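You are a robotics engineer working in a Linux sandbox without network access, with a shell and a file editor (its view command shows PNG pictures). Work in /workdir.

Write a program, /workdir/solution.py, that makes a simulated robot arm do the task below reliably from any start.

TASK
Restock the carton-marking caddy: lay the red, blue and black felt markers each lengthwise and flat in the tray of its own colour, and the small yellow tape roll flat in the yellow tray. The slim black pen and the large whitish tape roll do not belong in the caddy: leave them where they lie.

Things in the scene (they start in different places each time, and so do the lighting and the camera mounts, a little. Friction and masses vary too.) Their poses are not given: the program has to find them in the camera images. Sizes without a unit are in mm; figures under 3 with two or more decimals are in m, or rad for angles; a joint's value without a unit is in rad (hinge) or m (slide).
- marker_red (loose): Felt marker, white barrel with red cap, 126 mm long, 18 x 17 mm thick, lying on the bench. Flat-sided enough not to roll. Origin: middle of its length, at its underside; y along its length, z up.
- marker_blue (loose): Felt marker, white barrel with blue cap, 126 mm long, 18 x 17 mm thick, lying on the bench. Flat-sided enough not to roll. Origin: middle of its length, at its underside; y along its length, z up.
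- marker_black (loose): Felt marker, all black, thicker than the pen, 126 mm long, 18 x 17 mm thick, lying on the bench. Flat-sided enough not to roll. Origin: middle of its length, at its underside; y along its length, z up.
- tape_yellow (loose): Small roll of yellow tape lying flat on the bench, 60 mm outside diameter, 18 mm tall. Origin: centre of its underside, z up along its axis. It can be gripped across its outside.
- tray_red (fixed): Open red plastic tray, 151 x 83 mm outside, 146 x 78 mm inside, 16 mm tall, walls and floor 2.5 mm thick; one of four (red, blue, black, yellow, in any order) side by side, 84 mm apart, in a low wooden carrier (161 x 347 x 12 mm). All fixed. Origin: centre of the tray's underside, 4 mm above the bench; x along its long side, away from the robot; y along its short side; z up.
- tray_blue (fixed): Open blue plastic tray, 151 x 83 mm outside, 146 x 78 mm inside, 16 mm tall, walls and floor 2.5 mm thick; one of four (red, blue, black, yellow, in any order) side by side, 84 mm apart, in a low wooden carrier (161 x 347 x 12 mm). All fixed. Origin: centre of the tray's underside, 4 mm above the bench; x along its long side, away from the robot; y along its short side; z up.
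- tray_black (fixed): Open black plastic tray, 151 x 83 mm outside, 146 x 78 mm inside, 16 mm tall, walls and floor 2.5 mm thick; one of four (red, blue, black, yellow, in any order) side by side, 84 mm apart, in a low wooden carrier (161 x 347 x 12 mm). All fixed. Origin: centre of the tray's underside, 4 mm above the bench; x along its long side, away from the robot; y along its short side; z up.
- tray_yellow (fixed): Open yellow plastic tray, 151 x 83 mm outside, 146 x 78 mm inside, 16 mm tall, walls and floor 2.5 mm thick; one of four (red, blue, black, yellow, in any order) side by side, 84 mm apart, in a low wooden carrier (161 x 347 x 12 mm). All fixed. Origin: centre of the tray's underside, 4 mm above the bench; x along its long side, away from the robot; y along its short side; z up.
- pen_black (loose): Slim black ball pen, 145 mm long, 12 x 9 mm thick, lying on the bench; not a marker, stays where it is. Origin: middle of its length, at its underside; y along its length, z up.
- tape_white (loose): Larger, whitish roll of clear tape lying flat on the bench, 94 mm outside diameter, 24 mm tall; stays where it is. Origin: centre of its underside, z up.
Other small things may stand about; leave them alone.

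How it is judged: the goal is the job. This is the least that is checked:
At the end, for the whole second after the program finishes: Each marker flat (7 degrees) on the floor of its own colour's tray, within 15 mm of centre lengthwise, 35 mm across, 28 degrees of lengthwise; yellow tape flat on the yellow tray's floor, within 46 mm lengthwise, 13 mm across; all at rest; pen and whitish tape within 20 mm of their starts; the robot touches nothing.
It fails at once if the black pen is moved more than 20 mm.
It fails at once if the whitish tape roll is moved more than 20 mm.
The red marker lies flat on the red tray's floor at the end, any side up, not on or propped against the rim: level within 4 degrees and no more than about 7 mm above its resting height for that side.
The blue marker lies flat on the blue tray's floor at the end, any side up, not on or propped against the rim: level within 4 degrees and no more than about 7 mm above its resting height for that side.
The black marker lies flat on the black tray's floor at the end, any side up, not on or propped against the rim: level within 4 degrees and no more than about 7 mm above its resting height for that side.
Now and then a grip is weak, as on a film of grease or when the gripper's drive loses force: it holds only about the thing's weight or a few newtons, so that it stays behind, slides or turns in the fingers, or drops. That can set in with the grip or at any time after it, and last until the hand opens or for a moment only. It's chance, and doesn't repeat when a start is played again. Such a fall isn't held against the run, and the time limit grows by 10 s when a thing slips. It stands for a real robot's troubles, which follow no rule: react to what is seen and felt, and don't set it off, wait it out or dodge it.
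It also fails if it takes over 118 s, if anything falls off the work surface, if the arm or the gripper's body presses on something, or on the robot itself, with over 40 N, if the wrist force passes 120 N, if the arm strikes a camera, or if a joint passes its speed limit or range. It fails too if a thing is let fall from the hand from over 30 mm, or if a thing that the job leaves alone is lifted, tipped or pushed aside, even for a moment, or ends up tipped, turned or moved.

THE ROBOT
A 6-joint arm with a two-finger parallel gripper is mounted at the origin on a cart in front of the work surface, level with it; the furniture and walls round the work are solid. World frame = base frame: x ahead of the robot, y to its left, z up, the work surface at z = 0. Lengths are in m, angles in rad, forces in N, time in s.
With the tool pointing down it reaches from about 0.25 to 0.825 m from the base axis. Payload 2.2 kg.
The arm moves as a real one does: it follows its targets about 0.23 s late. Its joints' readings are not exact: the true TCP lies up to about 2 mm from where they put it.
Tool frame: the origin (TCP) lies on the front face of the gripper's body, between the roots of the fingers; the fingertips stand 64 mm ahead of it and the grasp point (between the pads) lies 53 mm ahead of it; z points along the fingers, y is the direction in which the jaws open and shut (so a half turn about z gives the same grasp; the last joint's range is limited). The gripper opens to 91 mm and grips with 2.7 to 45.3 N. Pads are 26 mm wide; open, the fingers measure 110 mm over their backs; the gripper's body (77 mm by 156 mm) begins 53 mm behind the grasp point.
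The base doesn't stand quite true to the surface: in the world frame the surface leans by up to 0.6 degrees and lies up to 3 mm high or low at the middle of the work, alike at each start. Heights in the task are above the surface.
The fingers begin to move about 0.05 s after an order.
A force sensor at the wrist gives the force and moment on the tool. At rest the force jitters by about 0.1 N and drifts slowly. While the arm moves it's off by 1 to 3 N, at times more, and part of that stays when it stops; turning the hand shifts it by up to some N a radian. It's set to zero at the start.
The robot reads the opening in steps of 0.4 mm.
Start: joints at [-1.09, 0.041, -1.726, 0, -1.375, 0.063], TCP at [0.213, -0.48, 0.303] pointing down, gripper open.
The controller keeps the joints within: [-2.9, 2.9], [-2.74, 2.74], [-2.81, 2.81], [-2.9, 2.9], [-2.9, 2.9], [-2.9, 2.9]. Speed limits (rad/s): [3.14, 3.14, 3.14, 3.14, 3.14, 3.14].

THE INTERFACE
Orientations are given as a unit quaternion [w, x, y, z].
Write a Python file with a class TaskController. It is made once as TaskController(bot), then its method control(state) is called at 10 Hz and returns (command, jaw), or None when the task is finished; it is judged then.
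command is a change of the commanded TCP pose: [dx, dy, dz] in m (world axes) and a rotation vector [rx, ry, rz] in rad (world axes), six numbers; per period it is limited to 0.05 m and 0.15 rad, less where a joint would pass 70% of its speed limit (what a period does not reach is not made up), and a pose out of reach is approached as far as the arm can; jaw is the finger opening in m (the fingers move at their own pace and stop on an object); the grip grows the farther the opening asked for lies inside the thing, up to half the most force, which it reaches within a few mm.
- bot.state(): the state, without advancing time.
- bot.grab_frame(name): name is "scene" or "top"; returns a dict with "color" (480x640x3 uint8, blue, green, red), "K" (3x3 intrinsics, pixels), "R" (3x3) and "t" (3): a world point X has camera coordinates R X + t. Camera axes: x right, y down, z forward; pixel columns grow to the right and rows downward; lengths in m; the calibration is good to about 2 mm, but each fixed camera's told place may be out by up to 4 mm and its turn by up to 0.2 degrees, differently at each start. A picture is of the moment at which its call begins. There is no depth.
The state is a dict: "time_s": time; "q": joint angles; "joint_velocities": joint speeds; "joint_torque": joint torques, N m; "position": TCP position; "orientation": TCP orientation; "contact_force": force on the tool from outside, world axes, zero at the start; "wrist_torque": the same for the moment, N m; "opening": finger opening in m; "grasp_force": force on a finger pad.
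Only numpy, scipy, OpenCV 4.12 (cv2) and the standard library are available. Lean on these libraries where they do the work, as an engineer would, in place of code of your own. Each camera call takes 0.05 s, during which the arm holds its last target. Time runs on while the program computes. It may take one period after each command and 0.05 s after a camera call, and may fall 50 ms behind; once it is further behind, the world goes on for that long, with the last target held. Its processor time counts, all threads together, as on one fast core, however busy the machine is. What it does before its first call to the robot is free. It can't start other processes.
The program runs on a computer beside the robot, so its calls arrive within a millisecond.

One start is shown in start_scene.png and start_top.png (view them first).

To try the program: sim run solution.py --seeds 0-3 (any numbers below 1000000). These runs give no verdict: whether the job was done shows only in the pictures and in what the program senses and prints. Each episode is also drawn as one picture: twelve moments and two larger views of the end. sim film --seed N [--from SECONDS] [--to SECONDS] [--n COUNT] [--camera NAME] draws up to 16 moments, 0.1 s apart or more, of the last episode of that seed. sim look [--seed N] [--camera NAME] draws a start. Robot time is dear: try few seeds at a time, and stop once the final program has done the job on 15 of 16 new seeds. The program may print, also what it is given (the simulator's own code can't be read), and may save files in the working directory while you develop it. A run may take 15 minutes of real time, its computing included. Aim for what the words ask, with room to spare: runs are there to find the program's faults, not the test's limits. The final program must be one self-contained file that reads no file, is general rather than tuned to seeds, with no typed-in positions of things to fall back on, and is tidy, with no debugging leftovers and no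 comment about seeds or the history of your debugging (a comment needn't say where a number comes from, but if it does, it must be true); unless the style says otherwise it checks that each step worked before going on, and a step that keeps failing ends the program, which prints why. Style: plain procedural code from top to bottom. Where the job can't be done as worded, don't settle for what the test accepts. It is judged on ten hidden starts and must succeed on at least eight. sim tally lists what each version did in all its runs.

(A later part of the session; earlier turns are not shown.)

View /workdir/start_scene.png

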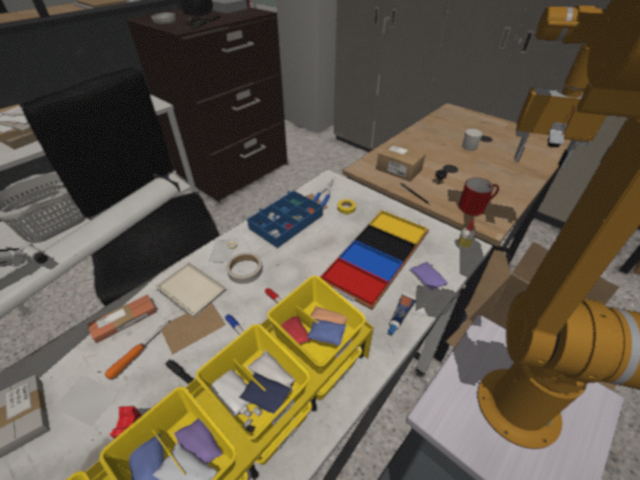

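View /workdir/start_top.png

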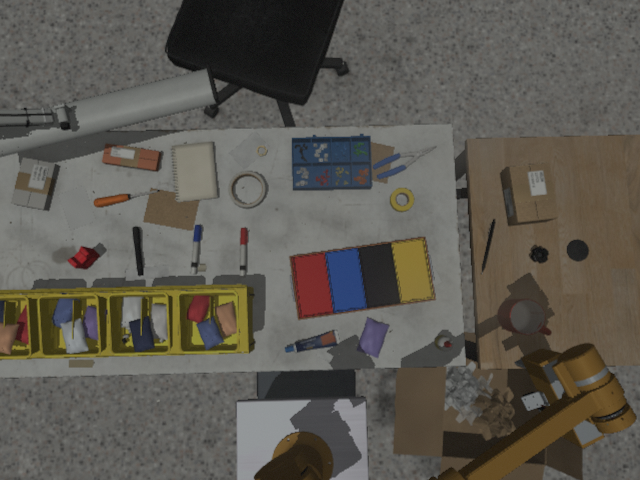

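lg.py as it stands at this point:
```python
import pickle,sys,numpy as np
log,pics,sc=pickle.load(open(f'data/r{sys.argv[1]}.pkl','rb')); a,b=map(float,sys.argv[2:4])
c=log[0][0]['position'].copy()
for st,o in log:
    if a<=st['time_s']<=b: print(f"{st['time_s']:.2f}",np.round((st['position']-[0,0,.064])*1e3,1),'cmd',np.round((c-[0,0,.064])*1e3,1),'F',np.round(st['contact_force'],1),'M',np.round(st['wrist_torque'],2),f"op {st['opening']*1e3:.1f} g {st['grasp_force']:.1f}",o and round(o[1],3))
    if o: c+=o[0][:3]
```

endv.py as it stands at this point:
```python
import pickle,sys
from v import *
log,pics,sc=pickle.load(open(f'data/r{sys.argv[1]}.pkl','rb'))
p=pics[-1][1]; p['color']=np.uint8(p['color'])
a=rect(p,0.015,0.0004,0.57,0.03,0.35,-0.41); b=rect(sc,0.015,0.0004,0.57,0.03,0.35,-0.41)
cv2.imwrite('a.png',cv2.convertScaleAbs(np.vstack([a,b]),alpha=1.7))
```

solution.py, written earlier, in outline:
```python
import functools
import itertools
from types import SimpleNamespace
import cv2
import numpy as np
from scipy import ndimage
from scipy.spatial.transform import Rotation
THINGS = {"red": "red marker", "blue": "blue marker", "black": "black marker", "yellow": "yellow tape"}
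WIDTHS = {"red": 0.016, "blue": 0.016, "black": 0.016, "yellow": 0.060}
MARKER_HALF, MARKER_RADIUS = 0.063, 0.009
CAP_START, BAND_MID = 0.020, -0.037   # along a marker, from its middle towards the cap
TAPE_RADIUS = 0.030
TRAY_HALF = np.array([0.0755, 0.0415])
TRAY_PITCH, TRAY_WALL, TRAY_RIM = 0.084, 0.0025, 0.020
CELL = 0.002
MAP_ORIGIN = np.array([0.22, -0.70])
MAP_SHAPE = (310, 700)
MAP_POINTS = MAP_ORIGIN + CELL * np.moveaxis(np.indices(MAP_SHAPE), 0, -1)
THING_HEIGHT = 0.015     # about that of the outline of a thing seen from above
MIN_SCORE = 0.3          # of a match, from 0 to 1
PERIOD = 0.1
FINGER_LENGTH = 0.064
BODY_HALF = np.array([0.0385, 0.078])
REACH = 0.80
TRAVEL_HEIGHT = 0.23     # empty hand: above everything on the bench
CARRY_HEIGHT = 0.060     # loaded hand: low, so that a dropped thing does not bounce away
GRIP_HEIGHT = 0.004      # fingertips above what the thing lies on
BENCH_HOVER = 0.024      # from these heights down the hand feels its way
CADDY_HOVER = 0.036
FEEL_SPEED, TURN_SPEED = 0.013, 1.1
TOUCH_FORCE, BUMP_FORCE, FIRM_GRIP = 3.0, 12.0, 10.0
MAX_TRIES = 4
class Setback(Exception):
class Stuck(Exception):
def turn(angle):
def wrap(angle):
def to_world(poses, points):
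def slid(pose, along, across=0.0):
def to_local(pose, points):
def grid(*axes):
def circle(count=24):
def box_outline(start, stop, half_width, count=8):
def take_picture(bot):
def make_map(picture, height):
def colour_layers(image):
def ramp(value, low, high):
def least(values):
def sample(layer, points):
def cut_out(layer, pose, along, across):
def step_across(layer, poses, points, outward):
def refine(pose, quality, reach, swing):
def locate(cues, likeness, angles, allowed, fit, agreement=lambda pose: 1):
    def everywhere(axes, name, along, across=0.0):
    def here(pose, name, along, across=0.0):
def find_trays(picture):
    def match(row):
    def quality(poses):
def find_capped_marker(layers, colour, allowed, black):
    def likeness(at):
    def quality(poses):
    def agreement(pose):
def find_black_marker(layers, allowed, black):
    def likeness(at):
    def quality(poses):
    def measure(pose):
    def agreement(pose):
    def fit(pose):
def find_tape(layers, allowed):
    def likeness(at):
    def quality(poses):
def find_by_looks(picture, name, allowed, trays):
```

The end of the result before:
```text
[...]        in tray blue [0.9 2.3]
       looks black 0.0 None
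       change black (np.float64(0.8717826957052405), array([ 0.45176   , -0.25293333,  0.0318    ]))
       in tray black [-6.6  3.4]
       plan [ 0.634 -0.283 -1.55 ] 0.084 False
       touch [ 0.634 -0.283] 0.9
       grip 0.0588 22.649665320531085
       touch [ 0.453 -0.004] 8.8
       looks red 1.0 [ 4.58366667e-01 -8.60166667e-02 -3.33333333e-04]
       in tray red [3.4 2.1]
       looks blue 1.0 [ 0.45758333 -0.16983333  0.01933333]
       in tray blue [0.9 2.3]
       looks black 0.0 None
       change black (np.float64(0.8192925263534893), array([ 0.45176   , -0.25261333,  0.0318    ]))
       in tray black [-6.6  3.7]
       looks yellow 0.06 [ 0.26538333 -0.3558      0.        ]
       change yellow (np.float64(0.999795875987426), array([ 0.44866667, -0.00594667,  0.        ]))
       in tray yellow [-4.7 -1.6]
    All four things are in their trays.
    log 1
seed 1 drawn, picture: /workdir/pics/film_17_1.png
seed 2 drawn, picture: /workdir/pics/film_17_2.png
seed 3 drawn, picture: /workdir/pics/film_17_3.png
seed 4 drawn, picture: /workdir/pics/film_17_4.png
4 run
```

```bash
cd /workdir; sed -i 's/^            i=0$/            i=int(abs(_pics[0][1]["t"][0])*1e7)%100000/' devtail.py; python3 lg.py 3 40 46 | cut -c1-150 | awk 'NR%1==0' | sed -n '1,60p'; cat > endv.py <<'E'
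import pickle,sys
from solution import *
T=[]
for k in sys.argv[1:]:
    log,pics,sc=pickle.load(open(f'data/r{k}.pkl','rb')); p0,p=pics[0][1],pics[-1][1]; tr=find_trays(p0)
    c=np.mean([t for t in tr.values()],0); al,ac=np.arange(.1,-.1,-.0005),np.arange(.19,-.19,-.0005)
    m=make_map(p,0.018); m0=make_map(p0,.018)
    a=np.dstack([cut_out(m[...,i],c,al,ac) for i in range(3)])*1.7; b=np.dstack([cut_out((m-m0)[...,i],c,al,ac) for i in range(3)])*5+128
    T.append(np.uint8(np.clip(np.hstack([a,b]),0,255)))
cv2.imwrite('a.png',np.vstack(T))
E
python3 endv.py 1 2 3
```

View /workdir/a.png

```text
40.08 [522.3 248.9  18.6] cmd [522.2 249.2  14.9] F [ 0.2  1.2 -0. ] M [ 0.03 -0.01  0.04] op 47.8 g 0.0 0.048
40.18 [522.3 248.9  17.3] cmd [522.2 249.2  13.6] F [ 0.5  1.8 -0.2] M [ 0.03 -0.02  0.03] op 47.8 g 0.0 0.048
40.28 [522.3 248.9  16. ] cmd [522.2 249.2  12.3] F [0.7 1.9 0.4] M [ 0.02 -0.01  0.02] op 47.8 g 0.0 0.048
40.38 [522.3 248.9  14.7] cmd [522.2 249.2  11. ] F [0.5 1.6 0.6] M [ 0.03 -0.02  0.02] op 47.8 g 0.0 0.048
40.48 [522.3 248.9  13.4] cmd [522.2 249.2   9.7] F [0.5 1.7 0.1] M [ 0.02 -0.02  0.02] op 47.8 g 0.0 0.048
40.58 [522.3 248.9  12.1] cmd [522.2 249.2   8.4] F [ 0.8  1.5 -0.1] M [ 0.02 -0.02  0.03] op 47.8 g 0.0 0.048
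40.68 [522.3 248.9  10.8] cmd [522.2 249.2   7.1] F [0.6 1.4 0.1] M [ 0.01 -0.02  0.03] op 47.8 g 0.0 0.048
40.78 [522.3 248.9   9.5] cmd [522.2 249.2   5.8] F [0.6 2.  0.5] M [ 0.02 -0.01  0.03] op 47.8 g 0.0 0.048
40.88 [522.3 248.9   8.2] cmd [522.2 249.2   4.5] F [0.3 2.  0.6] M [ 0.02 -0.02  0.03] op 47.8 g 0.0 0.048
40.98 [522.3 248.9   6.9] cmd [522.2 249.2   3.2] F [0.7 1.7 0.7] M [ 0.01 -0.02  0.02] op 47.8 g 0.0 0.048
41.08 [522.3 248.9   5.6] cmd [522.2 249.2   1.9] F [0.9 1.6 0.4] M [ 0.02 -0.01  0.04] op 47.8 g 0.0 0.048
41.18 [522.3 248.9   4.3] cmd [522.2 249.2   0.6] F [1.  1.6 0.1] M [ 0.02 -0.01  0.02] op 47.8 g 0.0 0.048
41.28 [522.3 248.9   3. ] cmd [522.2 249.2  -0.7] F [1.  1.8 0.6] M [ 0.02 -0.02  0.03] op 47.8 g 0.0 0.048
41.38 [522.3 248.9   1.7] cmd [522.2 249.2  -2. ] F [0.3 1.5 0.8] M [ 0.03 -0.02  0.03] op 47.8 g 0.0 0.048
41.48 [5.223e+02 2.489e+02 4.000e-01] cmd [522.2 249.2  -3.3] F [0.3 1.3 0.7] M [ 0.02 -0.02  0.04] op 47.8 g 0.0 0.048
41.58 [522.3 248.9  -0.9] cmd [522.2 249.2  -4.6] F [0.3 1.3 0.5] M [ 0.03 -0.02  0.02] op 47.8 g 0.0 0.048
41.68 [522.3 248.9  -2.2] cmd [522.2 249.2  -5.9] F [0.3 1.9 0.2] M [ 0.02 -0.01  0.03] op 47.8 g 0.0 0.048
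41.78 [522.3 248.9  -3.3] cmd [522.2 249.2  -7.2] F [-1.5  0.8  6.2] M [-0.3   0.34 -0.05] op 47.8 g 2.3 0.048
41.88 [522.3 249.   -3.3] cmd [522.2 249.2   0.7] F [-2.5  0.9 12.4] M [-0.44  0.49 -0.07] op 47.8 g 5.9 0.048
41.98 [522.3 249.   -3.3] cmd [522.2 249.2   0.7] F [-2.6  1.  12.4] M [-0.42  0.47 -0.07] op 47.8 g 6.0 0.048
42.08 [522.3 249.   -3.3] cmd [522.2 249.2   0.7] F [-1.6  1.   7.4] M [-0.26  0.3  -0.03] op 47.8 g 3.4 0.048
42.18 [522.3 248.9  -3.2] cmd [522.2 249.2   0.7] F [0.1 1.5 2.7] M [-0.04  0.04  0.02] op 47.8 g 1.1 0.048
42.28 [521.8 248.7  -2.7] cmd [522.2 249.2   0.7] F [0.8 1.3 0.5] M [ 0.02 -0.02  0.03] op 47.8 g 0.0 0.048
42.38 [521.7 248.6  -1.4] cmd [522.2 249.2   0.7] F [0.6 1.7 0.5] M [ 0.03 -0.01  0.04] op 47.8 g 0.0 0.048
42.48 [ 5.218e+02  2.486e+02 -3.000e-01] cmd [522.2 249.2   0.7] F [0.6 1.4 0.2] M [ 0.02 -0.02  0.04] op 47.8 g 0.0 0.0
42.58 [5.218e+02 2.487e+02 4.000e-01] cmd [522.2 249.2   0.7] F [0.5 1.8 0.3] M [ 0.03 -0.02  0.03] op 45.5 g 0.0 0.0
42.68 [521.8 248.7   0.7] cmd [522.2 249.2   0.7] F [0.5 1.7 0.1] M [ 0.03 -0.    0.03] op 36.1 g 0.0 0.0
42.78 [521.8 248.7   0.9] cmd [522.2 249.2   0.7] F [ 0.6  1.3 -0.1] M [ 0.03 -0.02  0.02] op 25.1 g 0.0 0.0
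42.88 [521.8 248.7   1. ] cmd [522.2 249.2   0.7] F [0.5 1.6 0. ] M [ 0.04 -0.03  0.04] op 15.3 g 21.9 0.0
42.98 [521.8 248.7   1. ] cmd [522.2 249.2   0.7] F [0.4 1.7 0. ] M [ 0.03 -0.03  0.04] op 15.3 g 21.9 0.0
43.08 [521.8 248.7   1.1] cmd [522.2 249.2   4.7] F [ 0.5  1.4 -0.1] M [0.01 0.01 0.02] op 14.9 g 4.0 0.0
43.18 [521.4 248.4   2.1] cmd [522.2 249.2  12.7] F [ 0.5  1.8 -0.1] M [ 0.03 -0.01  0.03] op 14.9 g 0.7 0.0
43.28 [520.8 248.1   5.5] cmd [522.2 249.2  24.7] F [ 0.4  1.7 -0.2] M [ 0.03 -0.02  0.04] op 14.9 g 0.7 0.0
43.38 [519.9 247.6  12.1] cmd [522.2 249.2  36.7] F [-0.3  1.3  0.3] M [0.01 0.01 0.02] op 13.7 g 0.0 0.0
43.48 [520.7 248.1  22.8] cmd [522.2 249.2  48.5] F [0.1 2.  0.6] M [ 0.02 -0.01  0.02] op 1.6 g 0.0 0.0
43.58 [521.8 248.7  34.7] cmd [521.7 248.8  39.9] F [-0.2  1.6  1.3] M [ 0.03 -0.    0.03] op 0.4 g 0.0 0.0
43.68 [522.6 249.1  41. ] cmd [521.1 248.3  31.3] F [0.6 1.1 1.2] M [ 0.03 -0.02  0.02] op 0.4 g 0.0 0.0
43.78 [522.6 249.1  41.1] cmd [520.6 247.9  22.8] F [0.6 1.7 0.2] M [ 0.02 -0.01  0.03] op 0.4 g 0.0 0.0
43.88 [524.  249.8  38.5] cmd [520.6 247.9  22.8] F [0.7 1.3 0.6] M [ 0.03 -0.03  0.01] op 0.4 g 0.0 0.0
43.98 [524.  249.9  32.9] cmd [520.6 247.9  22.8] F [0.7 2.  0.3] M [ 0.02 -0.02  0.03] op 0.4 g 0.0 0.0
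44.08 [522.4 249.   28.1] cmd [520.6 247.9  22.8] F [0.5 1.  0.2] M [ 0.03 -0.02  0.02] op 0.4 g 0.0 0.028
44.18 [521.5 248.5  25.8] cmd [520.6 247.9  22.8] F [0.5 1.5 0.3] M [ 0.02 -0.02  0.04] op 2.7 g 0.0 0.028
44.28 [521.1 248.3  24.8] cmd [520.6 247.9  22.8] F [ 0.2  1.8 -0. ] M [ 0.03 -0.    0.03] op 12.5 g 0.0 0.028
44.38 [520.9 248.2  24.3] cmd [520.6 247.9  22.8] F [0.4 1.9 0.1] M [ 0.02 -0.01  0.03] op 23.5 g 0.0 0.028
44.48 [520.7 248.1  24. ] cmd [520.6 247.9  22.8] F [0.6 1.5 0.1] M [ 0.02 -0.02  0.03] op 27.4 g 0.0 0.028
44.58 [520.7 248.   23.8] cmd [520.6 247.9  22.8] F [0.6 1.5 0.3] M [ 0.02 -0.01  0.03] op 27.8 g 0.0 0.028
44.68 [520.6 248.   23.7] cmd [520.6 247.9  26.8] F [0.6 1.5 0. ] M [ 0.02 -0.01  0.03] op 27.8 g 0.0 0.028
44.78 [520.6 248.   23.7] cmd [520.6 247.9  34.8] F [0.6 1.5 0.1] M [ 0.02 -0.02  0.04] op 27.8 g 0.0 0.028
44.88 [519.9 247.6  24.8] cmd [520.6 247.9  43.1] F [ 1.   1.1 -0.3] M [ 0.03 -0.01  0.04] op 27.8 g 0.0 0.028
44.98 [518.4 246.8  30.3] cmd [520.6 247.9  47.4] F [ 0.2  1.  -1. ] M [ 0.03 -0.01  0.02] op 27.8 g 0.0 0.028
45.08 [517.4 246.2  36.6] cmd [520.6 247.9  47.8] F [-0.6  1.8 -0. ] M [0.   0.01 0.02] op 27.8 g 0.0 0.028
45.18 [518.1 246.6  42.3] cmd [520.6 247.9  61.8] F [0.6 2.1 0.1] M [ 0.02 -0.02  0.02] op 27.8 g 0.0 0.028
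45.28 [518.8 247.   49.8] cmd [520.6 247.9  89.8] F [ 1.   2.8 -0.6] M [ 0.04 -0.02  0.03] op 27.8 g 0.0 0.028
45.38 [519.3 247.3  64.8] cmd [520.6 247.9 131.8] F [ 0.1  1.6 -0.4] M [ 0.03 -0.02  0.02] op 27.8 g 0.0 0.028
45.48 [519.9 247.6  90.7] cmd [520.6 247.9 173.8] F [0.3 1.2 0.5] M [ 0.03 -0.02  0.03] op 27.8 g 0.0 0.028
45.58 [520.7 248.1 125.4] cmd [517.  239.4 206.6] F [ 1.5 -0.1  0.5] M [ 0.04 -0.02  0.03] op 27.8 g 0.0 0.028
45.68 [520.4 246.  162. ] cmd [507.9 218.  225.6] F [ 0.6  1.4 -0.3] M [ 0.08 -0.05  0.03] op 27.8 g 0.0 0.028
45.78 [516.6 236.5 193.1] cmd [493.4 183.7 230.7] F [1.7 2.4 1. ] M [ 0.09 -0.04  0.02] op 27.8 g 0.0 0.028
45.88 [511.4 217.7 218.4] cmd [477.  145.  231.1] F [1.1 1.5 0.9] M [ 0.1  -0.06  0.04] op 27.8 g 0.0 0.028
45.98 [500.  188.2 230.9] cmd [460.7 106.3 231.5] F [ 2.3 -0.4  0.7] M [ 0.05 -0.02  0.03] op 27.8 g 0.0 0.028
```

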